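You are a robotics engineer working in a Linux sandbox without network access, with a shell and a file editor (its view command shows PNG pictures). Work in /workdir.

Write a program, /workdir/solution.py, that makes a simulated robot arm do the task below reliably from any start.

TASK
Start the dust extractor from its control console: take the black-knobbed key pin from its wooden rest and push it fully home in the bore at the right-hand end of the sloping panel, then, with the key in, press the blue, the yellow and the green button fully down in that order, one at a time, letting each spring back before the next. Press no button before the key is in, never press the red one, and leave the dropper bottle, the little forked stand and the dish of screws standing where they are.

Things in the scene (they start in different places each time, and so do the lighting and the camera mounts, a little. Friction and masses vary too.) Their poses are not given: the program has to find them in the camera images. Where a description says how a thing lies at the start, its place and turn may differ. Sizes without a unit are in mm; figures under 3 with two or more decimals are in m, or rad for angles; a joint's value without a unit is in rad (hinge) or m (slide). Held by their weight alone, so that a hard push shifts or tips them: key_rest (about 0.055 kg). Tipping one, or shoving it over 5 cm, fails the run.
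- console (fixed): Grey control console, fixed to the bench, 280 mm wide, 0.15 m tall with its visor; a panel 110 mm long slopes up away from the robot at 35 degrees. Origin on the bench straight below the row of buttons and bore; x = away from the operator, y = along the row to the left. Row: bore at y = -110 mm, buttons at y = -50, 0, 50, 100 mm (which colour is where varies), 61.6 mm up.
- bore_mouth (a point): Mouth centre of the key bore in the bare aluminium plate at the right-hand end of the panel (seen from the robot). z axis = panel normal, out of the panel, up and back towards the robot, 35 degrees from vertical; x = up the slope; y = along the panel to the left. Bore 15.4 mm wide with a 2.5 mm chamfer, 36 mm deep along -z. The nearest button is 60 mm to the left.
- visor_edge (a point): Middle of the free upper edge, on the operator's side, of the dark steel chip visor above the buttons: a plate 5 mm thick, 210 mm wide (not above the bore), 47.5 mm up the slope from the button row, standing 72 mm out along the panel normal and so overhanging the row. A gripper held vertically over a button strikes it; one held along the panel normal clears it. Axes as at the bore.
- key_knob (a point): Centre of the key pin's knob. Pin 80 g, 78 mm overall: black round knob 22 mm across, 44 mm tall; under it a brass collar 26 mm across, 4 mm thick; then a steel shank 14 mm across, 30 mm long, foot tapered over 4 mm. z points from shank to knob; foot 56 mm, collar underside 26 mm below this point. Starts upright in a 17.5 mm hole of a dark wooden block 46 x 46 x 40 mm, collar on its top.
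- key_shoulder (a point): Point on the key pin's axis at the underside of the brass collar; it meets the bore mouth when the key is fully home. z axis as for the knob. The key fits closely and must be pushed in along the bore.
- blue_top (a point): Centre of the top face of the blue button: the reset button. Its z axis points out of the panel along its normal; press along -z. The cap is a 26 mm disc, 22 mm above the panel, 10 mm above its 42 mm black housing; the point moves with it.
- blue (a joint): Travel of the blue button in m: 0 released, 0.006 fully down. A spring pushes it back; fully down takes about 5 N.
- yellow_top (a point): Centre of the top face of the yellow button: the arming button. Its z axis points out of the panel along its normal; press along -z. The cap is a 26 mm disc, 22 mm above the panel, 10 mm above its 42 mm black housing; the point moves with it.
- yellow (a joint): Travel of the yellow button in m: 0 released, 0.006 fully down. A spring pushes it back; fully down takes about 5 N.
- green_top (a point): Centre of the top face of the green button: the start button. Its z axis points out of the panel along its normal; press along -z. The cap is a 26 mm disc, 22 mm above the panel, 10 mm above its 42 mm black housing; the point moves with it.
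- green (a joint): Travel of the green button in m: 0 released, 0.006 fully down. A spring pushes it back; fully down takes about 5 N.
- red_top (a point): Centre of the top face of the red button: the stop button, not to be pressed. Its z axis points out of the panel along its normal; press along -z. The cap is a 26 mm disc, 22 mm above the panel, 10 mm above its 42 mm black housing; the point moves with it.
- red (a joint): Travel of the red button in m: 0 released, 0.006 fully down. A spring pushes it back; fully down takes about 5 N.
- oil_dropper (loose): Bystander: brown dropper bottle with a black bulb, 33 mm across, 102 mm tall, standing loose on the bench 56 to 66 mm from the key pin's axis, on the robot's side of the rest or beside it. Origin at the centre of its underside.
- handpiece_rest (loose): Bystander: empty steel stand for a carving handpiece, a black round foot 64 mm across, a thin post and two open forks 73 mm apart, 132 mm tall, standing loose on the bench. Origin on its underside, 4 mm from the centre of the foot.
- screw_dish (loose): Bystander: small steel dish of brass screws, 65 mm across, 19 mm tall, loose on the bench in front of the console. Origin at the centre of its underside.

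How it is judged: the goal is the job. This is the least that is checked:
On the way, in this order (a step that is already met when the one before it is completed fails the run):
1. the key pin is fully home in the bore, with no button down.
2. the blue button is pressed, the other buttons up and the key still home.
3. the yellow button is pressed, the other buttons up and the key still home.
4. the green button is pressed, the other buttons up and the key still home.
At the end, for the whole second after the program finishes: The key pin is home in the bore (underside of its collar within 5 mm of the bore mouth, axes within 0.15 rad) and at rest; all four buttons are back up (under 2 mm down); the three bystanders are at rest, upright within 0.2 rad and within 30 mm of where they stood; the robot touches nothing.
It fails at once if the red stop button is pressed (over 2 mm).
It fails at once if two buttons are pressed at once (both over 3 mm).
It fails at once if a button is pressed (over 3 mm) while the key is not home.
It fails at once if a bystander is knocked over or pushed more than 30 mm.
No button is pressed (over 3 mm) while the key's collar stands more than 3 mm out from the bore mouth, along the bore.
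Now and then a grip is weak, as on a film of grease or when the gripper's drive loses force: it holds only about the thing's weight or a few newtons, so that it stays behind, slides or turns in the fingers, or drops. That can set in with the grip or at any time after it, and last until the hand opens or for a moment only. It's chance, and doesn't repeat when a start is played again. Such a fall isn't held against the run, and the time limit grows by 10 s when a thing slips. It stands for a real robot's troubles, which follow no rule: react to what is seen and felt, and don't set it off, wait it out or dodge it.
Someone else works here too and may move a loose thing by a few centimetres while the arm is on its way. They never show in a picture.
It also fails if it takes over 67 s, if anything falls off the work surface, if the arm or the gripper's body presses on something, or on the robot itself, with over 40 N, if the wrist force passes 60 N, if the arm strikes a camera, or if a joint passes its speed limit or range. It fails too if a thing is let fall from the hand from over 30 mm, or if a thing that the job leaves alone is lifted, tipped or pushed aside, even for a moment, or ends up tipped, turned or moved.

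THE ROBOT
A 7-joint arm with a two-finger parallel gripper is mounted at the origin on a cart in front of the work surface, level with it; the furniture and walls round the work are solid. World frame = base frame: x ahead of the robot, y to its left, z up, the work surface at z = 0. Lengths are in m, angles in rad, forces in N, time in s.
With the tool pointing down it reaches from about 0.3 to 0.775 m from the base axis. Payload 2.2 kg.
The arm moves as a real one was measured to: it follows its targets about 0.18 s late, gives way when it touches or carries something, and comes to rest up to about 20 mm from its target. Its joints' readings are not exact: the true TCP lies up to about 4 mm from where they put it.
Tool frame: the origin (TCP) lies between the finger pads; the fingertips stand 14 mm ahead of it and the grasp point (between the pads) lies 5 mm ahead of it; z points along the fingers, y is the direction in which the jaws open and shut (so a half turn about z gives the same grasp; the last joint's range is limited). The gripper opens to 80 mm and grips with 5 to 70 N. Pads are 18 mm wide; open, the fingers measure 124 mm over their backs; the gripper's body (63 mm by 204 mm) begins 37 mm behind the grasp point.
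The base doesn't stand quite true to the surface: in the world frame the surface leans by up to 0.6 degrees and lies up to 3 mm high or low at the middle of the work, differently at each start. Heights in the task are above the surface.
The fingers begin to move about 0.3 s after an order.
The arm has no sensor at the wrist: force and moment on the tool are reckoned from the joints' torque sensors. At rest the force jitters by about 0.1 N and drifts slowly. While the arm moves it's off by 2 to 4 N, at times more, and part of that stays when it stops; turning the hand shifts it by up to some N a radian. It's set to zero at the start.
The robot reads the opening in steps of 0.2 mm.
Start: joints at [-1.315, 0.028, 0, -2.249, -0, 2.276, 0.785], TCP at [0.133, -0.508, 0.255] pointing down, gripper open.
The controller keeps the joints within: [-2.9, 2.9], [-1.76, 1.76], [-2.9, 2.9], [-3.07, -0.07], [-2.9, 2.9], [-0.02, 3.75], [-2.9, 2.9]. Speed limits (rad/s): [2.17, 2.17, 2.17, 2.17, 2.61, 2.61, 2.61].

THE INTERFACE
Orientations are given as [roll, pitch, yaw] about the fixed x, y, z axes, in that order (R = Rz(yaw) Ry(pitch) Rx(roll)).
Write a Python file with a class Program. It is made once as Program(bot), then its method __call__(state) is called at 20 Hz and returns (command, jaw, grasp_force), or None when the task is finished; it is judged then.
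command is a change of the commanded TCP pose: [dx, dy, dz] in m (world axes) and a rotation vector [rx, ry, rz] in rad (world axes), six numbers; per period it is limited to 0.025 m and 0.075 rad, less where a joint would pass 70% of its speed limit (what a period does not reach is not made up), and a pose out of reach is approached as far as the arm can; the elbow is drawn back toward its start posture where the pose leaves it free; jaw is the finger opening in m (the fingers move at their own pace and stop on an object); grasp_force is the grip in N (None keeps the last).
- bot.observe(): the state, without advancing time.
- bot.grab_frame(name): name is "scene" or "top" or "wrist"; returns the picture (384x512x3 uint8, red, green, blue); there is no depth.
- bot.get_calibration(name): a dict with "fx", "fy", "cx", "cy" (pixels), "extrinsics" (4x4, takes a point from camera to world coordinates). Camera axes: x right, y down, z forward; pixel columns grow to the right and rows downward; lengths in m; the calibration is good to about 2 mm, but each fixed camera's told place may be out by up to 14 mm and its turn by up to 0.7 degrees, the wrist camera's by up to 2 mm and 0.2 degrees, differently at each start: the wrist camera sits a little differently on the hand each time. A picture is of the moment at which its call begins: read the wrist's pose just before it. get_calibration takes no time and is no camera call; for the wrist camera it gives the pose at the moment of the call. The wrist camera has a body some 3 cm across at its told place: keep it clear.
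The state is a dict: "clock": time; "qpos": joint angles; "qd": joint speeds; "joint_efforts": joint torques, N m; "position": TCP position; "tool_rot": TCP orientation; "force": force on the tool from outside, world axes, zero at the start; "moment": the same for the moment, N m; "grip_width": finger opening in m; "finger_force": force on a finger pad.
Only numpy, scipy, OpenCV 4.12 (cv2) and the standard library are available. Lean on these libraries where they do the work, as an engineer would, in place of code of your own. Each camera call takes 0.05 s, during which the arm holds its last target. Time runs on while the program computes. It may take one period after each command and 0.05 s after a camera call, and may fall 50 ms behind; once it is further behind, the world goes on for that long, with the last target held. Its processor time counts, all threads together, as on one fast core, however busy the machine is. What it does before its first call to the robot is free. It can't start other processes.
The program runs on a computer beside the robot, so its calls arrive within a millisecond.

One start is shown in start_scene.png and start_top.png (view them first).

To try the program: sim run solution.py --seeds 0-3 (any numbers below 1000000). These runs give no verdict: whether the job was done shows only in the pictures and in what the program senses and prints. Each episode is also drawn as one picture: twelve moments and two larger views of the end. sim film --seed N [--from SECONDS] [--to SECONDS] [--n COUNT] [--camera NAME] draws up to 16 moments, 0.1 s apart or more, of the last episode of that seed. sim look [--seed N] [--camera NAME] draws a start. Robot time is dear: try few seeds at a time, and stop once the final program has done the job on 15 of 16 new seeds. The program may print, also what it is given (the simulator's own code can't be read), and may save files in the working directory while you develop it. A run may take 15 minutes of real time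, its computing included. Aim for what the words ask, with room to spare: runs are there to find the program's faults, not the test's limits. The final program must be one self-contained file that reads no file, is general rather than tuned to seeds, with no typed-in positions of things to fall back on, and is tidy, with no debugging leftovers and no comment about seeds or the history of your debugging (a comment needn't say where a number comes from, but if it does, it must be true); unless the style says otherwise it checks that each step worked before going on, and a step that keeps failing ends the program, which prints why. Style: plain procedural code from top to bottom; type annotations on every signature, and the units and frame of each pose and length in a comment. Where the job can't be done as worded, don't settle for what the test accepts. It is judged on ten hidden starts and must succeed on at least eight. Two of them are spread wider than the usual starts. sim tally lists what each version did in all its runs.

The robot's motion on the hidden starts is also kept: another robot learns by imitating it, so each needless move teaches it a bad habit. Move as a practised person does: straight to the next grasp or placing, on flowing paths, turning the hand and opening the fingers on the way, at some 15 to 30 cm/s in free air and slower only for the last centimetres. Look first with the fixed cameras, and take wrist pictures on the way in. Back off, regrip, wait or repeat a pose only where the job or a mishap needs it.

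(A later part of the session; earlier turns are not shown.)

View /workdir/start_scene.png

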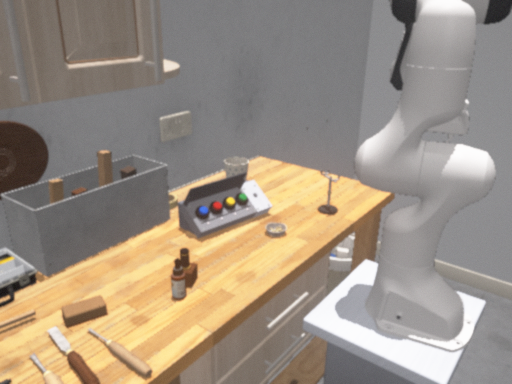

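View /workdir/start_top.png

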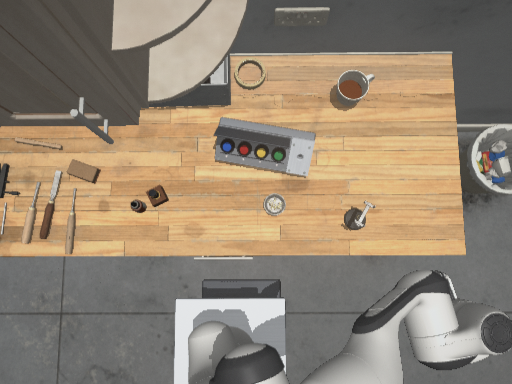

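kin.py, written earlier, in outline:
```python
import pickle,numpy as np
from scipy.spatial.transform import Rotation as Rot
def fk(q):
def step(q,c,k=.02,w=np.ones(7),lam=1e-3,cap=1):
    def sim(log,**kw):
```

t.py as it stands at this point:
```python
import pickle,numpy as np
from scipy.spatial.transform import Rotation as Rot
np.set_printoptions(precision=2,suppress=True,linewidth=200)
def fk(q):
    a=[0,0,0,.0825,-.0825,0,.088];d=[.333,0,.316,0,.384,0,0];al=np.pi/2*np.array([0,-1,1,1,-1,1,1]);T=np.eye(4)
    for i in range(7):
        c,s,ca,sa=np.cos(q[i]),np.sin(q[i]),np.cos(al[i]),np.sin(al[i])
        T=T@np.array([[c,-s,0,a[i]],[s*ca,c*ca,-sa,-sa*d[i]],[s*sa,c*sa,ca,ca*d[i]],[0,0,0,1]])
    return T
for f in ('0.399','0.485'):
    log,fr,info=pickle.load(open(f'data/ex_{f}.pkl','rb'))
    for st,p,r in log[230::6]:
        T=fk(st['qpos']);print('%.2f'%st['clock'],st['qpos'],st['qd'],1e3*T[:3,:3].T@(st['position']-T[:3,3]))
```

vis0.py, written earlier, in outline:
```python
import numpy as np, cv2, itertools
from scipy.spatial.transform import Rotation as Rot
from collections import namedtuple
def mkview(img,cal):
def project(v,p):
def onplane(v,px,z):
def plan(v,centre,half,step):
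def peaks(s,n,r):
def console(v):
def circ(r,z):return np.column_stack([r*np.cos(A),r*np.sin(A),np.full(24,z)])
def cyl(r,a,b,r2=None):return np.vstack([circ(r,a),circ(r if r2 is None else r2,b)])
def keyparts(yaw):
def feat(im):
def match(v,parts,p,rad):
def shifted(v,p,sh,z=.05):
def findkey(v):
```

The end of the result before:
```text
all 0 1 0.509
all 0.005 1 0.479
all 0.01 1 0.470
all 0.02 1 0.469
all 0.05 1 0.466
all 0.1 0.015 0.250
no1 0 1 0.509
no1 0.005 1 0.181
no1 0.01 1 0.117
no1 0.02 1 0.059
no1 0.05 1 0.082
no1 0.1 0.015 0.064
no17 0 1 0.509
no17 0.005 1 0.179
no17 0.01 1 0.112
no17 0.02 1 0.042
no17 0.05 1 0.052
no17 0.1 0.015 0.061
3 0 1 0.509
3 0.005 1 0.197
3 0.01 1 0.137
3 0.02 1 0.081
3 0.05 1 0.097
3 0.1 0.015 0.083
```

```bash
cd /workdir; cat > t.py <<'E'
from kin import *
from scipy.optimize import least_squares
L=[pickle.load(open(f'data/ex_{f}.pkl','rb'))[0] for f in ('0.399','0.485')]
C=[[np.r_[p1-p0,(Rot.from_rotvec(r1)*Rot.from_rotvec(r0).inv()).as_rotvec()] for (s0,p0,r0),(s1,p1,r1) in zip(l,l[1:])] for l in L]
def err(x):
    E=[]
    for l,cs in zip(L,C):
        q=l[0][0]['qpos'].copy();out=[q]
        for c in cs:q,_=step(q,c,k=1,w=x[:7],cap=x[7]);out.append(q)
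        E.append((np.array(out)[:-5]-np.array([s[0]['qpos'] for s in l])[5:]).ravel())
    return np.concatenate(E)
r=least_squares(err,[0,.03,.03,.03,.03,.03,0,.02],x_scale=.01,diff_step=None,max_nfev=12)
np.set_printoptions(precision=4);print(r.x,r.fun.std())
E
python3 t.py
```

```text
[-0.0007  0.0217  0.0271  0.057   0.0215  0.0703  0.0015  0.0236] 0.019282759621361233
```

```bash
cd /workdir; cat > t2.py <<'E'
from kin import *
import sys
W=np.array([0,.022,.027,.057,.022,.07,0])
def down(yaw,tilt=0):return Rot.from_euler('z',yaw)*Rot.from_euler('y',-tilt)*Rot.from_euler('x',np.pi)
def mv(Q,p,r,v=.2,S=None):
    T,_=fk(Q[-1]);p0=T[:3,3];r0=Rot.from_matrix(T[:3,:3]);w=(r*r0.inv()).as_rotvec();n=int(max(np.linalg.norm(p-p0)/v,np.linalg.norm(w)/.6)*20)+1
    c=np.r_[p-p0,w]/n;u=0
    while u<n-1e-6 and len(Q)<900:
        q,s=step(Q[-1],c*min(1,n-u),k=1,w=W,cap=.0236);u+=1/s;Q.append(q)
        S.append((s,np.linalg.svd(fk(q)[1])[1][-1]))
def trial(c,yaw,k,tilt=.611,show=True):
    Q=[Q0.copy()];S=[];mv(Q,np.r_[k,.2],down(0),S=S);mv(Q,np.r_[k,.075],down(0),S=S);mv(Q,np.r_[k,.2],down(0),S=S);n0=len(Q);S=[]
    R=down(yaw,tilt);n=-down(yaw,.611).apply([0,0,1]);P=lambda y,h:np.r_[c,0]+Rot.from_euler('z',yaw).apply([0,y,.0616])+n*h
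    mv(Q,P(-.11,.13),R,S=S);mv(Q,P(-.11,.035),R,.08,S);qi=Q[-1];n1=len(Q);mv(Q,P(-.11,.08),R,.15,S)
    for y in (.1,-.05,.05):
        mv(Q,P(y,.055),R,.15,S);mv(Q,P(y,.03),R,.05,S);mv(Q,P(y,.055),R,.1,S)
    Q=np.array(Q);S=np.array(S);d=np.abs(np.diff(Q,axis=0))
    print(c,yaw,k,'ins',qi,'end',Q[-1],'travel %.1f %.1f'%(d[n0:n1].sum(),d[n1:].sum()),'smax %.1f sig %.3f'%(S[:,0].max(),S[:,1].min()),'lim %.2f'%np.min(np.minimum(Q-LO,HI-Q)))
for c in ([.52,-.02],[.55,-.17],[.58,-.09],[.66,-.02],[.66,-.17]):
    for yaw in (-.27,0,.27):
        for k in ([.43,.16],[.42,-.31]):trial(np.array(c),yaw,k)
E
python3 t2.py
```

```text
[ 0.52 -0.02] -0.27 [0.43, 0.16] ins [-2.65 -0.6   2.29 -2.64 -0.59  3.75  1.54] end [-2.06 -0.6   2.12 -2.62 -0.48  3.58  1.84] travel 10.3 6.6 smax 4.0 sig 0.013 lim 0.00
[ 0.52 -0.02] -0.27 [0.42, -0.31] ins [ 0.12  0.35 -0.31 -2.31  2.85  3.02 -2.01] end [ 1.42  0.81 -1.06 -2.37  2.13  2.91 -0.37] travel 9.8 8.1 smax 5.1 sig 0.023 lim 0.00
[ 0.52 -0.02] 0 [0.43, 0.16] ins [ 0.4   0.42 -0.55 -2.34  2.21  2.84 -1.42] end [ 1.32  0.61 -1.04 -2.43  2.3   2.84 -0.96] travel 9.1 6.8 smax 3.5 sig 0.018 lim 0.18
[ 0.52 -0.02] 0 [0.42, -0.31] ins [-0.14  0.37 -0.04 -2.28  2.35  2.99 -1.71] end [ 1.22  0.54 -0.96 -2.41  2.36  2.89 -1.07] travel 7.4 7.9 smax 2.0 sig 0.058 lim 0.00
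[ 0.52 -0.02] 0.27 [0.43, 0.16] ins [-0.05  0.4  -0.15 -2.27  1.86  2.83 -1.44] end [ 0.66  0.28 -0.51 -2.44  2.33  2.9  -1.56] travel 7.3 7.1 smax 1.5 sig 0.061 lim 0.18
[ 0.52 -0.02] 0.27 [0.42, -0.31] ins [-0.4   0.41  0.21 -2.25  1.85  2.94 -1.51] end [ 0.61  0.28 -0.47 -2.44  2.34  2.91 -1.58] travel 5.9 7.8 smax 1.1 sig 0.087 lim 0.21
[ 0.55 -0.17] -0.27 [0.43, 0.16] ins [-0.04  0.5  -0.36 -2.16  2.1   2.92 -1.3 ] end [ 0.86  0.65 -0.9  -2.27  2.17  2.88 -0.85] travel 8.9 6.2 smax 2.8 sig 0.023 lim 0.18
[ 0.55 -0.17] -0.27 [0.42, -0.31] ins [-0.34  0.47 -0.06 -2.12  2.18  3.03 -1.48] end [ 0.84  0.63 -0.88 -2.26  2.17  2.89 -0.87] travel 7.7 6.8 smax 2.5 sig 0.041 lim 0.40
[ 0.55 -0.17] 0 [0.43, 0.16] ins [-0.31  0.5  -0.13 -2.11  1.73  2.85 -1.27] end [ 0.4   0.4  -0.52 -2.3   2.14  2.89 -1.32] travel 7.4 6.6 smax 1.1 sig 0.061 lim 0.18
[ 0.55 -0.17] 0 [0.42, -0.31] ins [-0.72  0.52  0.31 -2.1   1.65  3.02 -1.31] end [ 0.37  0.4  -0.49 -2.3   2.14  2.9  -1.34] travel 5.7 7.5 smax 1.2 sig 0.077 lim 0.44
[ 0.55 -0.17] 0.27 [0.43, 0.16] ins [-0.47  0.54  0.01 -2.04  1.38  2.74 -1.21] end [-0.04  0.31 -0.16 -2.35  1.85  2.83 -1.44] travel 6.9 7.0 smax 1.0 sig 0.098 lim 0.18
[ 0.55 -0.17] 0.27 [0.42, -0.31] ins [-0.84  0.58  0.41 -2.07  1.14  2.91 -1.11] end [-0.1   0.31 -0.1  -2.35  1.85  2.84 -1.45] travel 4.4 7.8 smax 1.0 sig 0.083 lim 0.68
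[ 0.58 -0.09] -0.27 [0.43, 0.16] ins [-0.03  0.56 -0.47 -2.4  -0.66  3.63  1.4 ] end [ 0.31  0.47 -0.29 -2.47  0.2   3.51  0.93] travel 8.7 6.7 smax 5.6 sig 0.011 lim 0.12
[ 0.58 -0.09] -0.27 [0.42, -0.31] ins [-0.95  0.64  0.75 -2.39  0.7   3.64 -0.14] end [ 0.21  0.46 -0.15 -2.45  0.39  3.52  0.74] travel 7.8 8.3 smax 4.2 sig 0.028 lim 0.10
[ 0.58 -0.09] 0 [0.43, 0.16] ins [-0.19  0.5  -0.06 -2.1   1.9   2.96 -1.3 ] end [ 0.78  0.53 -0.72 -2.25  2.16  2.9  -1.08] travel 7.8 6.4 smax 1.4 sig 0.053 lim 0.18
[ 0.58 -0.09] 0 [0.42, -0.31] ins [-0.45  0.52  0.21 -2.07  1.92  3.07 -1.41] end [ 0.76  0.52 -0.7  -2.24  2.16  2.91 -1.1 ] travel 7.0 7.0 smax 1.9 sig 0.049 lim 0.43
[ 0.58 -0.09] 0.27 [0.43, 0.16] ins [-0.37  0.54  0.08 -2.05  1.48  2.86 -1.19] end [ 0.3   0.37 -0.31 -2.29  1.99  2.88 -1.37] travel 6.7 6.9 smax 1.0 sig 0.089 lim 0.18
[ 0.58 -0.09] 0.27 [0.42, -0.31] ins [-0.73  0.59  0.47 -2.07  1.26  3.03 -1.11] end [ 0.26  0.36 -0.28 -2.29  1.99  2.89 -1.38] travel 4.9 7.9 smax 1.0 sig 0.070 lim 0.61
[ 0.66 -0.02] -0.27 [0.43, 0.16] ins [ 0.16  0.64 -0.5  -2.2  -0.71  3.49  1.65] end [ 0.57  0.63 -0.48 -2.19  0.05  3.31  1.25] travel 7.6 6.1 smax 2.3 sig 0.028 lim 0.18
[ 0.66 -0.02] -0.27 [0.42, -0.31] ins [-0.07  0.59 -0.11 -2.26  0.04  3.45  0.87] end [ 0.56  0.63 -0.45 -2.19  0.24  3.31  1.08] travel 4.8 7.0 smax 1.3 sig 0.070 lim 0.30
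[ 0.66 -0.02] 0 [0.43, 0.16] ins [-0.53  0.66  0.34 -2.15  0.1   3.37  0.36] end [ 0.1   0.55 -0.03 -2.26  0.13  3.42  0.73] travel 5.3 6.1 smax 1.0 sig 0.075 lim 0.18
[ 0.66 -0.02] 0 [0.42, -0.31] ins [-0.55  0.67  0.41 -2.14  0.36  3.37  0.11] end [ 0.09  0.55 -0.01 -2.25  0.17  3.42  0.69] travel 4.0 6.3 smax 1.0 sig 0.086 lim 0.33
[ 0.66 -0.02] 0.27 [0.43, 0.16] ins [-0.61  0.72  0.5  -1.96  0.75  3.15 -0.54] end [-0.43  0.57  0.46 -2.29  0.14  3.4   0.27] travel 6.3 6.0 smax 1.0 sig 0.099 lim 0.18
[ 0.66 -0.02] 0.27 [0.42, -0.31] ins [-0.65  0.73  0.53 -1.98  0.6   3.17 -0.42] end [-0.42  0.57  0.45 -2.3   0.09  3.4   0.32] travel 4.2 6.0 smax 1.0 sig 0.113 lim 0.29
[ 0.66 -0.17] -0.27 [0.43, 0.16] ins [-0.64  0.67  0.23 -2.1   0.04  3.35  0.51] end [-0.03  0.59 -0.12 -2.17  0.13  3.37  0.81] travel 5.1 6.0 smax 1.0 sig 0.075 lim 0.18
[ 0.66 -0.17] -0.27 [0.42, -0.31] ins [-0.66  0.67  0.29 -2.09  0.26  3.35  0.29] end [-0.03  0.59 -0.1  -2.17  0.18  3.37  0.77] travel 3.2 6.2 smax 1.0 sig 0.096 lim 0.37
[ 0.66 -0.17] 0 [0.43, 0.16] ins [-0.73  0.74  0.42 -1.9   0.78  3.14 -0.49] end [-0.54  0.59  0.38 -2.21  0.2   3.37  0.29] travel 6.5 5.7 smax 1.0 sig 0.092 lim 0.18
[ 0.66 -0.17] 0 [0.42, -0.31] ins [-0.81  0.75  0.47 -1.93  0.52  3.17 -0.28] end [-0.53  0.59  0.35 -2.22  0.12  3.37  0.37] travel 4.0 5.7 smax 1.0 sig 0.116 lim 0.33
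[ 0.66 -0.17] 0.27 [0.43, 0.16] ins [-0.62  0.77  0.26 -1.73  0.85  2.85 -0.74] end [-0.28  0.52  0.14 -2.05  1.48  2.96 -1.09] travel 6.3 7.6 smax 1.0 sig 0.030 lim 0.18
[ 0.66 -0.17] 0.27 [0.42, -0.31] ins [-0.79  0.81  0.44 -1.76  0.57  2.92 -0.56] end [-0.88  0.65  0.71 -2.21  0.41  3.25 -0.3 ] travel 3.9 5.7 smax 1.0 sig 0.109 lim 0.39
```

```bash
cd /workdir; cat > t3.py <<'E'
import os;os.environ['OMP_NUM_THREADS']='1'
from kin import *
from multiprocessing import Pool
W=np.array([0,.022,.027,.057,.022,.07,0])
def down(yaw,tilt=0):return Rot.from_euler('z',yaw)*Rot.from_euler('y',-tilt)*Rot.from_euler('x',np.pi)
def mv(Q,p,r,v=.2,S=None):
    T,_=fk(Q[-1]);p0=T[:3,3];r0=Rot.from_matrix(T[:3,:3]);w=(r*r0.inv()).as_rotvec();n=int(max(np.linalg.norm(p-p0)/v,np.linalg.norm(w)/.6)*20)+1
    c=np.r_[p-p0,w]/n;u=0
    while u<n-1e-6 and len(Q)<900:
        q,s=step(Q[-1],c*min(1,n-u),k=1,w=W,cap=.0236);u+=1/s;Q.append(q)
        S.append((s,np.linalg.svd(fk(q)[1])[1][-1]))
def trial(a):
    c,yaw,k,(al,pt,mode,h)=a
    Q=[Q0.copy()];S=[];mv(Q,np.r_[k,.2],down(0),.5,S=S);mv(Q,np.r_[k,.075],down(0,-al),S=S);mv(Q,np.r_[k,.19],down(0,-al),S=S);n0=len(Q);S=[]
    R=down(yaw,.611-al);n=-down(yaw,.611).apply([0,0,1]);P=lambda y,h:np.r_[c,0]+Rot.from_euler('z',yaw).apply([0,y,.0616])+n*h
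    az=np.arctan2(*P(-.11,.1)[1::-1]);via=P(-.11,h)
    if mode=='plain':mv(Q,via,R,S=S)
    elif mode=='B':mv(Q,via,down(max(yaw,az+.6),.611-al),S=S)
    elif mode=='A':mv(Q,via,down(az,.611-al),S=S)
    elif mode=='late':mv(Q,via,down(yaw,.3-al),S=S)
    elif mode=='lateA':mv(Q,via,down(az,.4-al),S=S)
    mv(Q,P(-.11,.085),R,.15,S);n1=len(Q);mv(Q,P(-.11,.035),R,.05,S);qi=Q[-1];mv(Q,P(-.11,.08),R,.15,S);n2=len(Q)
    R=down(yaw,pt)
    for y in (.1,-.05,.05):
        mv(Q,P(y,.055),R,.15,S);mv(Q,P(y,.03),R,.05,S);mv(Q,P(y,.055),R,.1,S)
    Q=np.array(Q);S=np.array(S);d=np.abs(np.diff(Q,axis=0));m=np.minimum(Q-LO,HI-Q).min(1)
    o=[]
    for a,b in((n0,n1),(n1,n2),(n2,len(Q))):o+=[d[a:b].sum(),S[a-n0:b-n0,0].max(),S[a-n0:b-n0,1].min(),m[a:b].min()]
    return o
if __name__=='__main__':
    g=np.random.default_rng(0);C=[(np.array([g.uniform(.525,.66),g.uniform(-.19,.01)]),g.uniform(-.3,.3),[[.43,.16],[.42,-.31]][i%2]) for i in range(60)]
    with Pool(4) as p:
        for st in [(al,pt,m,.13) for al,pt in((0,.611),(.12,.53),(.35,.53)) for m in('plain','A','B','late','lateA')]:
            r=np.array(p.map(trial,[c+(st,) for c in C]))
            print(st,' | '.join('trav %.1f/%.1f s>1.3 %2d sig<.04 %2d lim %2d'%(r[:,i].mean(),r[:,i].max(),(r[:,i+1]>1.3).sum(),(r[:,i+2]<.04).sum(),(r[:,i+3]<.05).sum()) for i in(0,4,8)),flush=True)
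E
time python3 t3.py
```

```text
(0, 0.611, 'plain', 0.13) trav 5.7/10.0 s>1.3 23 sig<.04 14 lim  4 | trav 1.4/2.0 s>1.3  0 sig<.04  1 lim  3 | trav 6.3/8.3 s>1.3  1 sig<.04  1 lim  2
(0, 0.611, 'A', 0.13) trav 6.2/9.7 s>1.3 22 sig<.04 26 lim 12 | trav 1.5/2.6 s>1.3  0 sig<.04  2 lim  3 | trav 6.4/9.3 s>1.3  1 sig<.04  2 lim  2
(0, 0.611, 'B', 0.13) trav 6.2/9.2 s>1.3 13 sig<.04  7 lim  3 | trav 1.4/1.9 s>1.3  0 sig<.04  0 lim  3 | trav 6.5/10.4 s>1.3  4 sig<.04 10 lim  1
(0, 0.611, 'late', 0.13) trav 5.1/11.0 s>1.3 20 sig<.04  7 lim  2 | trav 1.4/2.1 s>1.3  0 sig<.04  0 lim  2 | trav 6.3/8.7 s>1.3  0 sig<.04  1 lim  2
(0, 0.611, 'lateA', 0.13) trav 4.8/7.5 s>1.3  8 sig<.04  7 lim  0 | trav 1.2/1.7 s>1.3  0 sig<.04  0 lim  1 | trav 6.4/8.0 s>1.3  0 sig<.04  0 lim  3
(0.12, 0.53, 'plain', 0.13) trav 4.5/8.7 s>1.3 16 sig<.04  8 lim  0 | trav 1.1/2.5 s>1.3  0 sig<.04  3 lim  0 | trav 6.3/8.2 s>1.3  1 sig<.04  5 lim  0
(0.12, 0.53, 'A', 0.13) trav 4.7/8.0 s>1.3 17 sig<.04 13 lim  0 | trav 1.3/2.2 s>1.3  0 sig<.04  1 lim  0 | trav 6.5/9.3 s>1.3  0 sig<.04  2 lim  0
(0.12, 0.53, 'B', 0.13) trav 5.1/7.6 s>1.3  2 sig<.04  8 lim  0 | trav 1.2/2.2 s>1.3  0 sig<.04  8 lim  0 | trav 6.6/10.9 s>1.3  4 sig<.04 14 lim  0
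(0.12, 0.53, 'late', 0.13) trav 4.0/7.4 s>1.3 10 sig<.04  3 lim  0 | trav 1.1/2.2 s>1.3  0 sig<.04  0 lim  0 | trav 6.3/9.7 s>1.3  2 sig<.04  3 lim  1
(0.12, 0.53, 'lateA', 0.13) trav 4.4/6.5 s>1.3  5 sig<.04  3 lim  0 | trav 1.2/1.9 s>1.3  0 sig<.04  0 lim  0 | trav 6.2/8.0 s>1.3  0 sig<.04  0 lim  0
(0.35, 0.53, 'plain', 0.13) trav 2.9/4.0 s>1.3  0 sig<.04  0 lim  0 | trav 0.8/1.4 s>1.3  0 sig<.04  0 lim  0 | trav 6.4/9.3 s>1.3  0 sig<.04  0 lim  0
(0.35, 0.53, 'A', 0.13) trav 3.4/4.3 s>1.3  0 sig<.04  0 lim  0 | trav 0.9/1.4 s>1.3  0 sig<.04  0 lim  0 | trav 6.4/9.3 s>1.3  0 sig<.04  0 lim  0
(0.35, 0.53, 'B', 0.13) trav 3.9/5.8 s>1.3  0 sig<.04  0 lim  0 | trav 0.8/1.1 s>1.3  0 sig<.04  0 lim  0 | trav 6.3/8.7 s>1.3  0 sig<.04  0 lim  0
(0.35, 0.53, 'late', 0.13) trav 2.8/4.3 s>1.3  0 sig<.04  0 lim  0 | trav 0.9/1.3 s>1.3  0 sig<.04  0 lim  0 | trav 6.4/9.2 s>1.3  0 sig<.04  0 lim  0
(0.35, 0.53, 'lateA', 0.13) trav 3.1/4.1 s>1.3  0 sig<.04  0 lim  0 | trav 0.9/1.4 s>1.3  0 sig<.04  0 lim  0 | trav 6.4/9.2 s>1.3  0 sig<.04  0 lim  0

real	0m37.643s
user	2m17.162s
sys	0m0.163s
```

```bash
cd /workdir; cat > t.py <<'E'
from vis0 import *
import pickle
from scipy.optimize import least_squares
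ims=[]
for f,c in (('0.399',(288,190)),('0.485',(295,225))):
    log,fr,info=pickle.load(open(f'data/ex_{f}.pkl','rb'))
    im=fr[7][2][c[1]-75:c[1]+75,c[0]-75:c[0]+75,::-1];im=(255*(im/255)**.6).astype(np.uint8)
    ims.append(cv2.resize(im,None,fx=6,fy=6,interpolation=cv2.INTER_CUBIC))
    t=np.array([l[0]['clock'] for l in log]);P=np.array([l[0]['position'] for l in log]);C=np.array([l[1] for l in log])
    tt=np.arange(0,14,.005);Ci=C[np.clip(np.searchsorted(t,tt+1e-6)-1,0,None)]
    from scipy.signal import lfilter
    def res(x):
        a=np.exp(-.005/x[1]);y=lfilter([1-a],[1,-a],Ci-Ci[0],axis=0)+Ci[0];m=t<13
        e=np.column_stack([np.interp(t[m]-x[0],tt,y[:,k]) for k in range(3)])-P[m];return np.diff(e,axis=0).ravel()
    r=least_squares(res,[.1,.1],bounds=(0.001,1));print(r.x,r.fun.std())
cv2.imwrite('pics/m.png',np.hstack(ims))
E
python3 t.py
```

View /workdir/pics/m.png

```text
[0.09107204 0.1410467 ] 0.0004937002614957722
[0.13604827 0.10370441] 0.00034115092991732454
```

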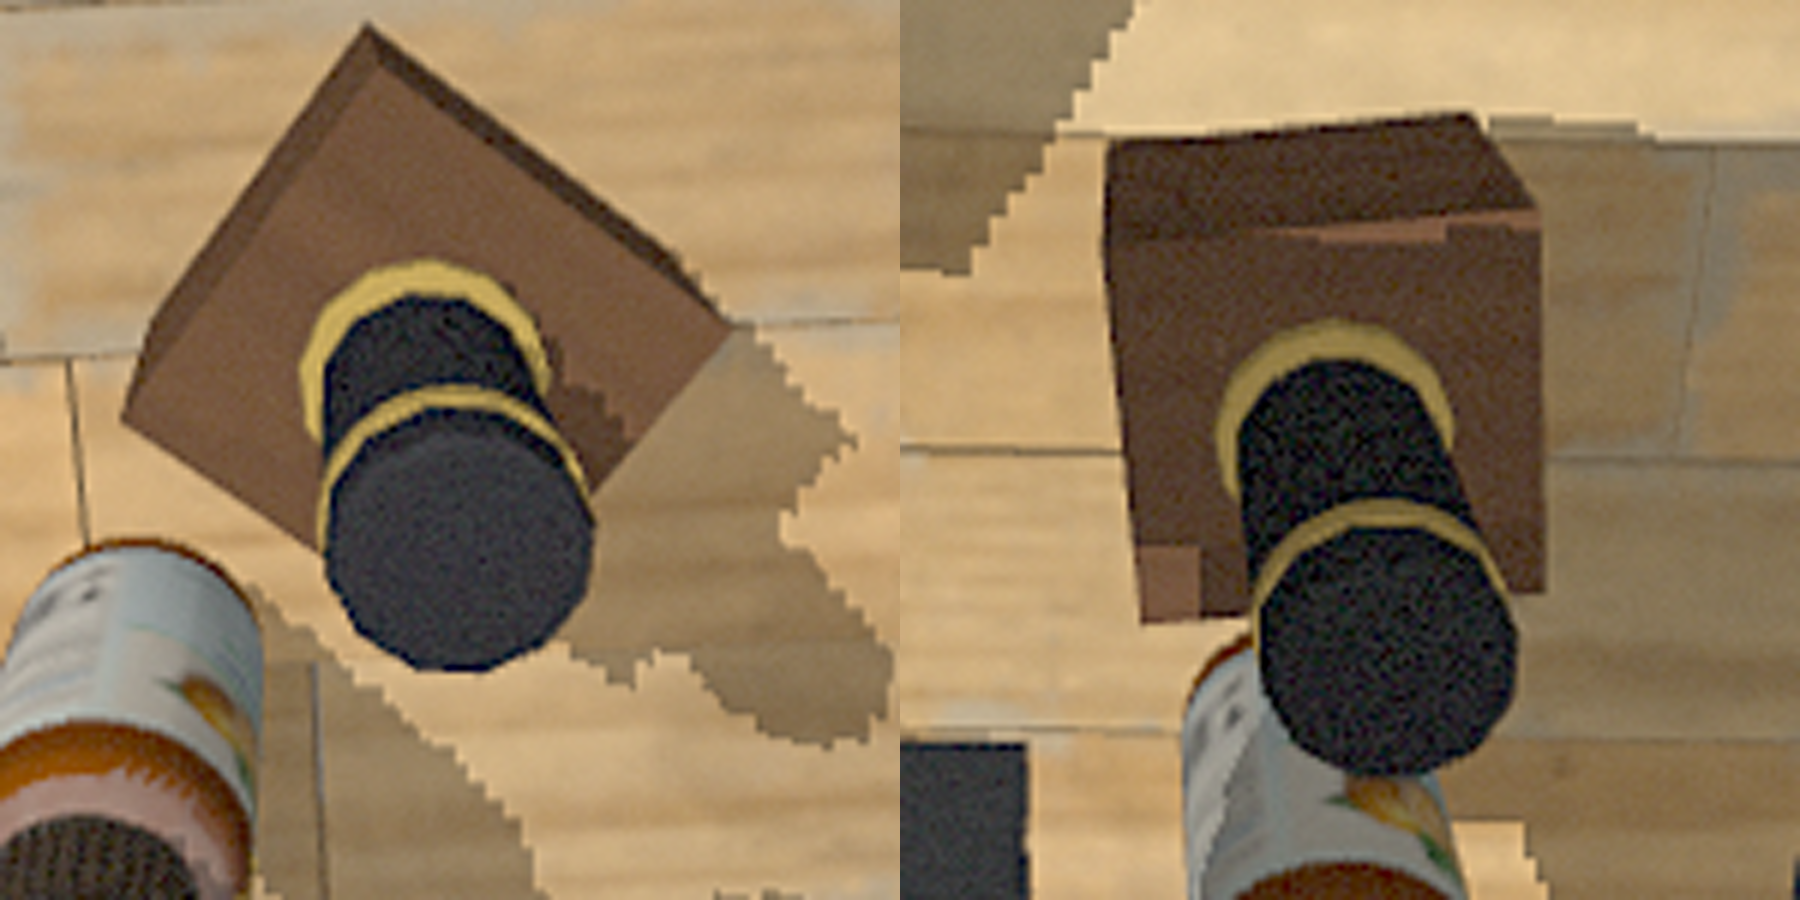

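```bash
cd /workdir; cat > t.py <<'E'
from vis0 import *
import pickle
from scipy.optimize import minimize
from scipy.ndimage import map_coordinates
np.set_printoptions(precision=2,suppress=True,linewidth=200)
def edges(zb,hb,rb,r=.01085):
    a=np.linspace(-1.2,1.2,15);u=np.column_stack([np.cos(a),np.sin(a),0*a]);Z=np.array([0,0,1.]);d=.0006
    I=[u*r+Z*(.004+2.5*d),u*r+Z*(zb-hb-2.5*d),u*r+Z*(zb+hb+2.5*d),-u*(r-d)+Z*.048]
    O=[u*(r+d)+Z*.004,u*rb+Z*(zb-hb+1.5*d),u*rb+Z*(zb+hb-1.5*d),-u*(r+d)+Z*.048]
    z=np.linspace(.012,.03,6)[:,None]*Z
    for s in(-1,1):I.append(z+[0,s*(r-d),0]);O.append(z+[0,s*(r+d),0])
    return np.vstack(I),np.vstack(O)
def score(v,F,p,E):
    e=v.c-p;e[2]=0;e/=np.linalg.norm(e);R=np.column_stack([e,[-e[1],e[0],0],[0,0,1]])
    a,b=[map_coordinates(F,project(v,x@R.T+p).T[::-1],order=1) for x in E];return (b-a).mean()
for f in ('0.399','0.485'):
    log,fr,info=pickle.load(open(f'data/ex_{f}.pkl','rb'));k=info[1];print('top',k*1e3)
    for i in range(2,13):
        v=mkview(fr[i][2],fr[i][1]);b=(-1,)
        for yaw in np.arange(6)*np.pi/12:
            s2,o2=match(v,keyparts(yaw),k,50);_,mx,_,l=cv2.minMaxLoc(s2)
            if mx>b[0]:b=(mx,shifted(v,k,o2+l),yaw)
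        s2,o2=match(v,DROP,info[2],50);_,mx,_,l=cv2.minMaxLoc(s2);dd=shifted(v,info[2],o2+l)
        F=cv2.GaussianBlur(np.sqrt(v.img[...,0].astype(np.float32)),(0,0),.8)
        rs=[minimize(lambda x:-score(v,F,x[:3]/1e3,edges(x[3]/1e3,.0015,.0112)),x0,method='Nelder-Mead',options=dict(initial_simplex=np.vstack([x0,x0+np.eye(4)]))) for x0 in [np.r_[b[1]*1e3+[dx,0,40],zb] for zb in (34,38,42) for dx in(-1,1)]]
        r=min(rs,key=lambda r:r.fun)
        print(i,fr[i][0]['position']*1e3,'%.2f'%b[0],b[1]*1e3,'drop %.2f'%mx,dd*1e3,'fit',r.x,'%.2f'%r.fun)
E
python3 t.py
```

```text
top [398.71 170.53   0.  ]
2 [329.2    9.87 228.58] 0.78 [418.66 161.45   0.  ] drop 0.65 [371.37 198.93   0.  ] fit [418.92 163.62  43.25  38.12] -1.61
3 [386.95 156.91 220.67] 0.73 [416.28 166.24   0.  ] drop 0.61 [372.23 203.82   0.  ] fit [417.66 166.65  50.87  37.24] -1.43
4 [391.91 166.08 219.52] 0.73 [416.31 165.06   0.  ] drop 0.60 [372.36 203.6    0.  ] fit [414.59 165.65  26.79  41.42] -2.04
5 [392.   166.08 219.32] 0.73 [416.3  165.07   0.  ] drop 0.60 [372.36 203.6    0.  ] fit [414.62 165.79  26.82  41.68] -2.09
6 [396.85 168.9  159.82] 0.66 [415.94 167.59   0.  ] drop 0.56 [372.66 205.57   0.  ] fit [413.51 168.16  28.25  39.65] -3.28
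7 [397.19 168.47 130.28] 0.64 [415.84 169.1    0.  ] drop 0.48 [367.13 205.03   0.  ] fit [413.25 169.02  29.69  39.83] -3.97
8 [398.06 167.2  130.34] 0.64 [415.9  169.01   0.  ] drop 0.48 [367.23 205.58   0.  ] fit [413.49 169.2   30.12  40.07] -4.00
9 [399.55 166.28 130.44] 0.64 [416.   168.92   0.  ] drop 0.46 [368.02 204.77   0.  ] fit [413.24 169.25  29.69  39.54] -4.05
10 [399.87 169.8  130.32] 0.64 [416.01 169.17   0.  ] drop 0.50 [368.09 206.33   0.  ] fit [413.25 169.09  29.94  39.71] -4.02
11 [399.38 168.9  129.78] 0.64 [415.94 169.12   0.  ] drop 0.49 [368.73 205.54   0.  ] fit [413.34 169.14  30.02  39.91] -3.99
12 [400.48 168.48 212.93] 0.73 [416.41 166.05   0.  ] drop 0.60 [372.39 204.63   0.  ] fit [414.19 166.1   26.93  40.2 ] -2.14
top [ 485.06 -300.37    0.  ]
2 [ 398.5  -339.19  227.57] 0.67 [ 473.32 -309.46    0.  ] drop 0.76 [ 411.36 -314.26    0.  ] fit [ 473.5  -308.42   32.1    43.97] -1.56
3 [ 476.45 -296.6   218.49] 0.78 [ 473.61 -308.3     0.  ] drop 0.71 [ 410.28 -308.27    0.  ] fit [ 467.44 -309.23   21.63   38.51] -2.79
4 [ 480.97 -296.72  217.33] 0.77 [ 473.69 -308.55    0.  ] drop 0.69 [ 410.29 -308.52    0.  ] fit [ 467.86 -309.19   23.77    3.13] -2.98
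5 [ 480.84 -297.15  217.18] 0.76 [ 473.7  -308.55    0.  ] drop 0.69 [ 410.29 -308.52    0.  ] fit [ 467.79 -309.28   23.42    2.63] -3.12
6 [ 483.92 -299.38  158.04] 0.73 [ 474.38 -306.17    0.  ] drop 0.59 [ 412.15 -306.65    0.  ] fit [ 469.17 -306.97   29.21   39.06] -2.96
7 [ 483.96 -300.56  129.29] 0.73 [ 474.96 -304.86    0.  ] drop 0.46 [ 423.92 -305.93    0.  ] fit [ 470.22 -305.96   31.71   39.18] -3.64
8 [ 485.14 -298.83  129.25] 0.73 [ 474.92 -304.91    0.  ] drop 0.43 [ 425.58 -305.2     0.  ] fit [ 470.04 -306.03   31.72   39.11] -3.59
9 [ 486.36 -297.2   129.34] 0.72 [ 474.88 -304.34    0.  ] drop 0.42 [ 437.69 -303.48    0.  ] fit [ 469.86 -306.08   31.65   39.05] -3.69
10 [ 488.05 -294.38  129.31] 0.72 [ 474.83 -304.44    0.  ] drop 0.43 [ 442.52 -301.87    0.  ] fit [ 469.82 -306.16   31.83   39.35] -3.76
11 [ 484.45 -300.22  129.25] 0.73 [ 474.94 -304.87    0.  ] drop 0.45 [ 423.93 -305.26    0.  ] fit [ 470.04 -306.07   31.6    39.12] -3.62
12 [ 485.6  -302.07  214.52] 0.74 [ 473.69 -307.58    0.  ] drop 0.65 [ 410.21 -308.47    0.  ] fit [ 467.48 -309.     23.52    2.84] -2.82
```

```bash
cd /workdir; cat > ba.py <<'E'
from vis0 import *
import pickle
from scipy.optimize import least_squares
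np.set_printoptions(precision=3,suppress=True,linewidth=200)
sift=cv2.SIFT_create(contrastThreshold=.008)
for f in ('0.399','0.485'):
    log,fr,info=pickle.load(open(f'data/ex_{f}.pkl','rb'))
    idx=[i for i in range(len(fr)) if np.abs(fr[i][0]['qd']).max()<.3];print(idx)
    V={i:mkview(fr[i][2],fr[i][1]) for i in idx};Fe={}
    for i in idx:
        hsv=cv2.cvtColor(V[i].img,cv2.COLOR_RGB2HSV);m=cv2.inRange(hsv,(8,70,60),(25,200,255));m=cv2.erode(cv2.medianBlur(m,7),np.ones((15,15)))
        Fe[i]=sift.detectAndCompute(V[i].img[...,1].copy(),m)
    M=[]
    for i,j in itertools.combinations(idx,2):
        if np.linalg.norm(V[i].c-V[j].c)<.02:continue
        ms=[a for a,b in cv2.BFMatcher().knnMatch(Fe[i][1],Fe[j][1],k=2) if a.distance<.75*b.distance]
        if len(ms)<10:continue
        A_=np.float32([Fe[i][0][m.queryIdx].pt for m in ms]);B=np.float32([Fe[j][0][m.trainIdx].pt for m in ms])
        H,k=cv2.findHomography(A_,B,cv2.RANSAC,2);k=k.ravel()>0
        if k.sum()>=10:M.append((i,j,A_[k][:60],B[k][:60]))
    print([(i,j,len(a)) for i,j,a,b in M])
    def back(v,px,x):
        n=(px-v.K[:2,2])/(v.K[0,0]*(1+x[6]));n=n*(1+x[7]*(n**2).sum(1,keepdims=True))
        d=np.c_[n,np.ones(len(n))]@(v.R@Rot.from_rotvec(np.radians(x[:3])).as_matrix()).T;c=v.c+v.R@x[3:6]/1e3
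        return (c+d*((x[8]/1e3-c[2])/d[:,2:]))[:,:2]
    def res(x):return np.r_[np.concatenate([(back(V[i],a,x)-back(V[j],b,x)).ravel()*1e3 for i,j,a,b in M]),x[3:6]*.5]
    r=least_squares(res,np.zeros(9),loss='soft_l1',f_scale=.5);print(res(np.zeros(9)).std(),r.fun.std(),r.x)
    for i in (5,7):
        s=fr[i][0];T=np.eye(4);T[:3,:3]=Rot.from_euler('xyz',s['tool_rot']).as_matrix();T[:3,3]=s['position'];print((np.linalg.inv(T)@fr[i][1]['extrinsics'])[:3].ravel())
E
python3 ba.py
```

```text
[3, 4, 5, 6, 7, 8, 9, 10, 11, 12, 15, 16, 17, 18]
[(3, 6, 60), (3, 7, 60), (3, 8, 60), (3, 9, 60), (3, 10, 60), (3, 11, 60), (3, 15, 60), (3, 16, 60), (3, 17, 54), (3, 18, 60), (4, 6, 60), (4, 7, 60), (4, 8, 60), (4, 9, 60), (4, 10, 60), (4, 11, 60), (4, 15, 60), (4, 16, 60), (4, 17, 60), (4, 18, 60), (5, 6, 60), (5, 7, 60), (5, 8, 60), (5, 9, 60), (5, 10, 60), (5, 11, 60), (5, 15, 60), (5, 16, 60), (5, 17, 60), (5, 18, 60), (6, 7, 60), (6, 8, 60), (6, 9, 60), (6, 10, 60), (6, 11, 60), (6, 12, 60), (6, 15, 60), (6, 16, 60), (6, 17, 40), (6, 18, 60), (7, 12, 60), (7, 15, 60), (7, 16, 60), (7, 17, 28), (7, 18, 60), (8, 12, 60), (8, 15, 60), (8, 16, 60), (8, 17, 28), (8, 18, 60), (9, 12, 60), (9, 15, 60), (9, 16, 60), (9, 17, 30), (9, 18, 60), (10, 12, 60), (10, 15, 60), (10, 16, 60), (10, 17, 30), (10, 18, 60), (11, 12, 60), (11, 15, 60), (11, 16, 60), (11, 17, 29), (11, 18, 60), (12, 15, 60), (12, 16, 60), (12, 17, 60), (12, 18, 60), (15, 17, 60), (15, 18, 60), (16, 17, 60), (16, 18, 60), (17, 18, 60)]
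4.283438236529559 1.885189937015831 [ -0.076  -1.167  -0.707 -29.578   4.763 -24.981   0.033  -0.009  22.56 ]
[-0.001 -0.946 -0.325  0.071  1.    -0.    -0.001 -0.017  0.001 -0.325  0.946 -0.079]
[-0.001 -0.946 -0.325  0.071  1.    -0.    -0.001 -0.017  0.001 -0.325  0.946 -0.079]
[0, 1, 2, 3, 4, 5, 6, 7, 8, 9, 10, 11, 12, 15, 16, 17, 18]
[(0, 1, 60), (0, 2, 60), (0, 3, 60), (0, 4, 60), (0, 5, 60), (0, 6, 38), (0, 7, 27), (0, 8, 24), (0, 9, 22), (0, 10, 24), (0, 11, 31), (0, 12, 60), (0, 15, 23), (0, 16, 14), (1, 2, 60), (1, 3, 60), (1, 4, 60), (1, 5, 60), (1, 6, 60), (1, 7, 60), (1, 8, 60), (1, 9, 59), (1, 10, 60), (1, 11, 60), (1, 12, 60), (1, 15, 58), (1, 16, 60), (1, 17, 10), (2, 3, 60), (2, 4, 60), (2, 5, 60), (2, 6, 60), (2, 7, 60), (2, 8, 60), (2, 9, 60), (2, 10, 60), (2, 11, 60), (2, 12, 60), (2, 15, 60), (2, 16, 60), (2, 17, 33), (3, 6, 60), (3, 7, 60), (3, 8, 60), (3, 9, 60), (3, 10, 60), (3, 11, 60), (3, 15, 60), (3, 16, 60), (3, 17, 60), (4, 6, 60), (4, 7, 60), (4, 8, 60), (4, 9, 60), (4, 10, 60), (4, 11, 60), (4, 15, 60), (4, 16, 60), (4, 17, 60), (5, 6, 60), (5, 7, 60), (5, 8, 60), (5, 9, 60), (5, 10, 60), (5, 11, 60), (5, 15, 60), (5, 16, 60), (5, 17, 60), (6, 7, 60), (6, 8, 60), (6, 9, 60), (6, 10, 60), (6, 11, 60), (6, 12, 60), (6, 15, 60), (6, 16, 60), (6, 17, 60), (7, 12, 60), (7, 15, 60), (7, 16, 60), (7, 17, 59), (8, 12, 60), (8, 15, 60), (8, 16, 60), (8, 17, 60), (9, 12, 60), (9, 15, 60), (9, 16, 60), (9, 17, 60), (10, 12, 60), (10, 15, 60), (10, 16, 60), (10, 17, 60), (11, 12, 60), (11, 15, 60), (11, 16, 60), (11, 17, 60), (12, 15, 60), (12, 16, 60), (12, 17, 60), (15, 17, 60), (15, 18, 60), (16, 17, 60), (16, 18, 60), (17, 18, 60)]
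4.517845302630255 1.2433639014436488 [ 0.258  0.113 -2.63  -5.529  1.24  -0.797 -0.028 -0.004  3.187]
[-0.001 -0.946 -0.325  0.071  1.    -0.    -0.001 -0.017  0.001 -0.325  0.946 -0.079]
[-0.001 -0.946 -0.325  0.071  1.    -0.    -0.001 -0.017  0.001 -0.325  0.946 -0.079]
```

```bash
cd /workdir; cat > ba2.py <<'E'
from vis0 import *
import pickle
from scipy.optimize import least_squares
np.set_printoptions(precision=2,suppress=True,linewidth=200)
sift=cv2.SIFT_create(contrastThreshold=.008)
for f in ('0.399','0.485'):
    log,fr,info=pickle.load(open(f'data/ex_{f}.pkl','rb'))
    idx=range(len(fr))
    V={i:mkview(fr[i][2],fr[i][1]) for i in idx};Fe={}
    for i in idx:
        hsv=cv2.cvtColor(V[i].img,cv2.COLOR_RGB2HSV);m=cv2.inRange(hsv,(8,70,60),(25,200,255));m=cv2.erode(cv2.medianBlur(m,7),np.ones((15,15)))
        Fe[i]=sift.detectAndCompute(V[i].img[...,1].copy(),m)
    i=5
    for j in idx:
        if j==i:continue
        ms=[a for a,b in cv2.BFMatcher().knnMatch(Fe[i][1],Fe[j][1],k=2) if a.distance<.75*b.distance]
        if len(ms)<10:continue
        A_=np.float32([Fe[i][0][m.queryIdx].pt for m in ms]);B=np.float32([Fe[j][0][m.trainIdx].pt for m in ms])
        H,k=cv2.findHomography(A_,B,cv2.RANSAC,3);k=k.ravel()>0;A_,B=A_[k],B[k]
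        if len(B)<15:continue
        P=np.array([onplane(V[i],a,0) for a in A_]);v=V[j]
        def res(x):return (project(View(0,v.K,Rot.from_rotvec(np.radians(x[:3])).as_matrix()@v.R,v.c+x[3:]/1e3),P)-B).ravel()
        r=least_squares(res,np.zeros(6),loss='soft_l1',f_scale=.5)
        print(j,len(B),v.c*1e3,'H %.2f'%np.abs(cv2.perspectiveTransform(A_[None],H)[0]-B).mean(),'pnp %.2f'%np.abs(r.fun).mean(),r.x,'mean px',res(np.zeros(6)).reshape(-1,2).mean(0))
E
python3 ba2.py
```

```text
1 37 [ 315.48 -275.03  313.25] H 0.74 pnp 0.74 [ 0.44 -0.19 -1.06 -9.79  0.35  6.05] mean px [-3.38  5.94]
2 192 [401.19   3.24 308.42] H 0.55 pnp 0.70 [ 0.41 -0.03 -0.42 -2.05 -0.8   3.66] mean px [-2.12  2.18]
3 934 [458.54 168.13 300.35] H 0.24 pnp 0.24 [-0.03 -0.08 -0.08 -0.53 -0.53  0.34] mean px [0.65 0.03]
4 988 [463.98 177.91 298.69] H 0.22 pnp 0.22 [ 0.   -0.02  0.   -0.05 -0.04 -0.06] mean px [ 0.01 -0.05]
6 799 [469.62 180.19 238.42] H 0.25 pnp 0.25 [ 0.04  0.12 -0.14  1.09 -2.94  0.87] mean px [ 2.95 -0.81]
7 667 [469.87 180.02 208.93] H 0.28 pnp 0.29 [ 0.09  0.15 -0.2   1.48 -4.2   1.27] mean px [ 4.56 -1.33]
8 658 [470.61 178.64 209.12] H 0.28 pnp 0.28 [ 0.07  0.13 -0.2   1.37 -4.11  1.35] mean px [ 4.55 -1.28]
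9 649 [471.98 177.57 209.36] H 0.29 pnp 0.29 [ 0.08  0.16 -0.2   1.43 -4.17  1.31] mean px [ 4.62 -1.23]
10 675 [472.14 181.65 209.31] H 0.28 pnp 0.28 [ 0.07  0.15 -0.19  1.46 -4.15  1.29] mean px [ 4.71 -1.34]
11 645 [471.75 180.78 208.67] H 0.28 pnp 0.28 [ 0.08  0.16 -0.19  1.49 -4.21  1.27] mean px [ 4.71 -1.31]
12 1003 [471.64 180.71 292.85] H 0.23 pnp 0.23 [-0.    0.1  -0.    0.08 -0.71 -0.89] mean px [0.75 0.32]
13 280 [479.3  111.79 305.55] H 0.46 pnp 0.47 [-0.15  0.16  0.06 -2.17  1.77  1.78] mean px [-0.32  3.19]
14 98 [462.75 -84.93 320.6 ] H 0.53 pnp 0.59 [-0.1   0.92 -0.36 -2.18 -5.36  2.79] mean px [5.14 4.93]
15 155 [ 454.23 -162.19  313.28] H 0.26 pnp 0.29 [  0.19   0.87  -0.69  -5.27 -11.17   0.17] mean px [10.03  5.28]
16 153 [ 454.46 -163.09  313.19] H 0.27 pnp 0.30 [  0.12   0.84  -0.69  -5.54 -11.17   0.78] mean px [10.22  5.25]
17 74 [ 482.94 -168.44  274.89] H 0.28 pnp 0.29 [  0.47   1.43  -0.59  -6.04 -11.92  -2.86] mean px [13.04  9.84]
18 147 [508.22 -63.58 275.75] H 0.25 pnp 0.29 [-0.29  1.5  -0.47 -4.25 -8.98 -0.95] mean px [13.76  9.07]
0 112 [ 208.41 -551.73  324.7 ] H 0.28 pnp 0.39 [-0.38 -0.81 -0.6  -7.7   9.22  8.29] mean px [-3.87  6.2 ]
1 154 [ 343.12 -463.76  314.03] H 0.31 pnp 0.41 [-0.15 -0.91 -0.52 -6.    5.74  4.29] mean px [-4.58  3.19]
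2 335 [ 470.91 -346.04  307.01] H 0.27 pnp 0.29 [-0.11 -0.33 -0.27 -1.63  2.53  2.06] mean px [-2.36  0.35]
3 634 [ 546.87 -282.37  298.74] H 0.24 pnp 0.24 [-0.01 -0.02 -0.03 -0.13  0.03  0.07] mean px [0.01 0.01]
4 687 [ 551.27 -280.44  297.3 ] H 0.24 pnp 0.24 [ 0.01 -0.03 -0.   -0.13 -0.13 -0.01] mean px [ 0.04 -0.03]
6 421 [ 555.49 -283.37  236.94] H 0.27 pnp 0.27 [ 0.07 -0.05 -0.12 -1.07 -2.23  0.64] mean px [1.85 1.09]
7 310 [ 555.75 -283.64  207.79] H 0.29 pnp 0.29 [ 0.07 -0.03 -0.17 -1.44 -3.01  0.85] mean px [3.08 1.88]
8 320 [ 556.89 -281.82  207.77] H 0.30 pnp 0.30 [ 0.09 -0.04 -0.18 -1.4  -3.23  0.82] mean px [3.18 1.82]
9 310 [ 558.06 -280.13  207.88] H 0.27 pnp 0.27 [ 0.05 -0.01 -0.17 -1.25 -3.07  0.82] mean px [3.25 1.79]
10 324 [ 559.68 -277.13  207.88] H 0.30 pnp 0.29 [ 0.1  -0.05 -0.17 -1.35 -3.36  0.75] mean px [3.31 1.67]
11 314 [ 556.26 -283.12  207.69] H 0.30 pnp 0.30 [ 0.08 -0.04 -0.18 -1.41 -3.12  0.87] mean px [3.14 1.83]
12 628 [ 556.22 -284.09  293.84] H 0.23 pnp 0.23 [ 0.03 -0.06  0.   -0.42 -0.3  -0.16] mean px [0.14 0.02]
13 539 [ 547.04 -271.11  304.62] H 0.23 pnp 0.23 [-0.32  0.13 -0.02  0.54 -0.45 -0.41] mean px [ 2.31 -0.14]
14 229 [ 492.29 -211.83  309.64] H 0.24 pnp 0.27 [-1.35  0.55 -0.46  3.1  -0.77 -2.35] mean px [ 8.64 -1.17]
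15 141 [ 455.73 -179.21  307.11] H 0.26 pnp 0.32 [-1.63  0.53 -0.69  4.56  1.37 -3.33] mean px [ 8.14 -2.4 ]
16 145 [ 456.35 -178.36  307.45] H 0.23 pnp 0.30 [-1.58  0.54 -0.69  4.61  1.03 -3.24] mean px [ 8.14 -2.5 ]
17 89 [ 504.92 -187.16  242.11] H 0.30 pnp 0.32 [-1.58  0.17 -0.69  2.63 -1.08 -2.38] mean px [10.96 -3.4 ]
```

```bash
cd /workdir; cat > ba3.py <<'E'
from vis0 import *
import pickle,kin
from scipy.optimize import least_squares
np.set_printoptions(precision=2,suppress=True,linewidth=200)
sift=cv2.SIFT_create(contrastThreshold=.008)
for f in ('0.399','0.485'):
    log,fr,info=pickle.load(open(f'data/ex_{f}.pkl','rb'))
    idx=[i for i in range(len(fr)) if i not in(8,9,10,11,4)]
    V={i:mkview(fr[i][2],fr[i][1]) for i in idx};Fe={}
    for i in idx:
        hsv=cv2.cvtColor(V[i].img,cv2.COLOR_RGB2HSV);m=cv2.inRange(hsv,(8,70,60),(25,200,255));m=cv2.erode(cv2.medianBlur(m,7),np.ones((15,15)))
        Fe[i]=sift.detectAndCompute(V[i].img[...,1].copy(),m)
    M=[];g=np.random.default_rng(0)
    for i,j in itertools.combinations(idx,2):
        if Fe[i][1] is None or Fe[j][1] is None:continue
        ms=[a for a,b in cv2.BFMatcher().knnMatch(Fe[i][1],Fe[j][1],k=2) if a.distance<.75*b.distance]
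        if len(ms)<25:continue
        A_=np.float32([Fe[i][0][m.queryIdx].pt for m in ms]);B=np.float32([Fe[j][0][m.trainIdx].pt for m in ms])
        H,k=cv2.findHomography(A_,B,cv2.RANSAC,2);k=np.nonzero(k.ravel())[0]
        if len(k)>=25:k=g.permutation(k)[:25];M.append((i,j,A_[k],B[k]))
    X=np.linalg.inv(kin.fk(fr[5][0]['qpos'])[0])@fr[5][1]['extrinsics']
    def res(x):
        E={}
        D=np.eye(4);D[:3,:3]=Rot.from_rotvec(np.radians(x[3:6])).as_matrix();D[:3,3]=x[6:9]/1e3
        K=V[5].K.copy();K[0,0]*=1+x[9]/100;K[1,1]*=1+x[9]/100;K[:2,2]+=x[10:12]
        for i in idx:E[i]=kin.fk(fr[i][0]['qpos']+np.radians(x[13:20]))[0]@X@D
        n=np.r_[np.radians(x[1:3]),1];o=[]
        for i,j,a,b in M:
            u=(a-K[:2,2])/K[0,0];u=u*(1+x[12]/100*(u**2).sum(1,keepdims=True));w=(b-K[:2,2])/K[0,0];w=w*(1+x[12]/100*(w**2).sum(1,keepdims=True))
            d=np.c_[u,np.ones(len(u))]@E[i][:3,:3].T;c=E[i][:3,3];P=c+d*((x[0]/1e3-(c-[.5,0,0])@n)/(d@n))[:,None]
            q=(P-E[j][:3,3])@E[j][:3,:3];o.append(((q[:,:2]/q[:,2:]-w)*K[0,0]).ravel())
        return np.concatenate(o)
    for nm,sel in (('plane',[]),('rot',[3,4,5]),('he',range(3,9)),('intr',range(9,13)),('joints',range(14,20)),('he+intr',range(3,13)),('he+j',list(range(3,9))+list(range(14,19)))):
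        sel=[0,1,2]+list(sel)
        def full(y):x=np.zeros(20);x[sel]=y;return x
        r=least_squares(lambda y:res(full(y)),np.zeros(len(sel)),loss='soft_l1');print(nm,'%.2f'%np.abs(r.fun).mean(),r.x)
E
python3 ba3.py
```

```text
plane 4.45 [ 8.23 -5.31 -0.06]
rot 2.02 [ 3.6  -2.43 -0.51 -0.2  -0.97 -1.66]
he 1.82 [ 3.37 -1.39 -0.21  0.18 -0.77 -1.78 -2.55  8.31  0.51]
intr 2.91 [19.7  -3.01  0.75 -3.49 -3.14 -7.95  0.72]
joints 1.05 [-2.53 -0.17  0.65 -0.19  0.17 -0.41  1.46  0.05 -2.61]
he+intr 1.64 [ 5.38 -1.88 -0.37  0.03 -0.66 -1.68  4.57  9.69 -6.39  2.69  5.72  1.14  0.57]
he+j 0.84 [ 6.22 -0.31  0.4  -0.46  0.58 -1.68  3.21  4.19 -5.89 -0.1   0.11 -0.14  1.31  0.26]
plane 2.71 [-12.22   0.32   0.34]
rot 1.87 [-6.41 -0.02  0.02  0.03 -0.1  -1.51]
he 1.17 [  9.11  -0.6   -0.38   0.12  -0.04  -3.29  -8.21   0.17 -11.57]
intr 1.93 [-15.81   1.85   0.67  -1.21  -7.1   -0.26   0.  ]
joints 0.44 [-1.21  0.1  -0.38  0.09  0.24  0.2   1.48 -0.22 -2.75]
he+intr 1.07 [ 3.93 -0.67 -0.16  0.92  0.04 -2.63 -4.25 -3.29 -3.62 -1.91  0.76 -5.57  0.58]
he+j 0.30 [-0.52 -0.23 -0.37 -0.1   0.88 -2.74 -4.67 -1.09  0.44 -0.11  0.11  0.    1.46 -0.2 ]
```

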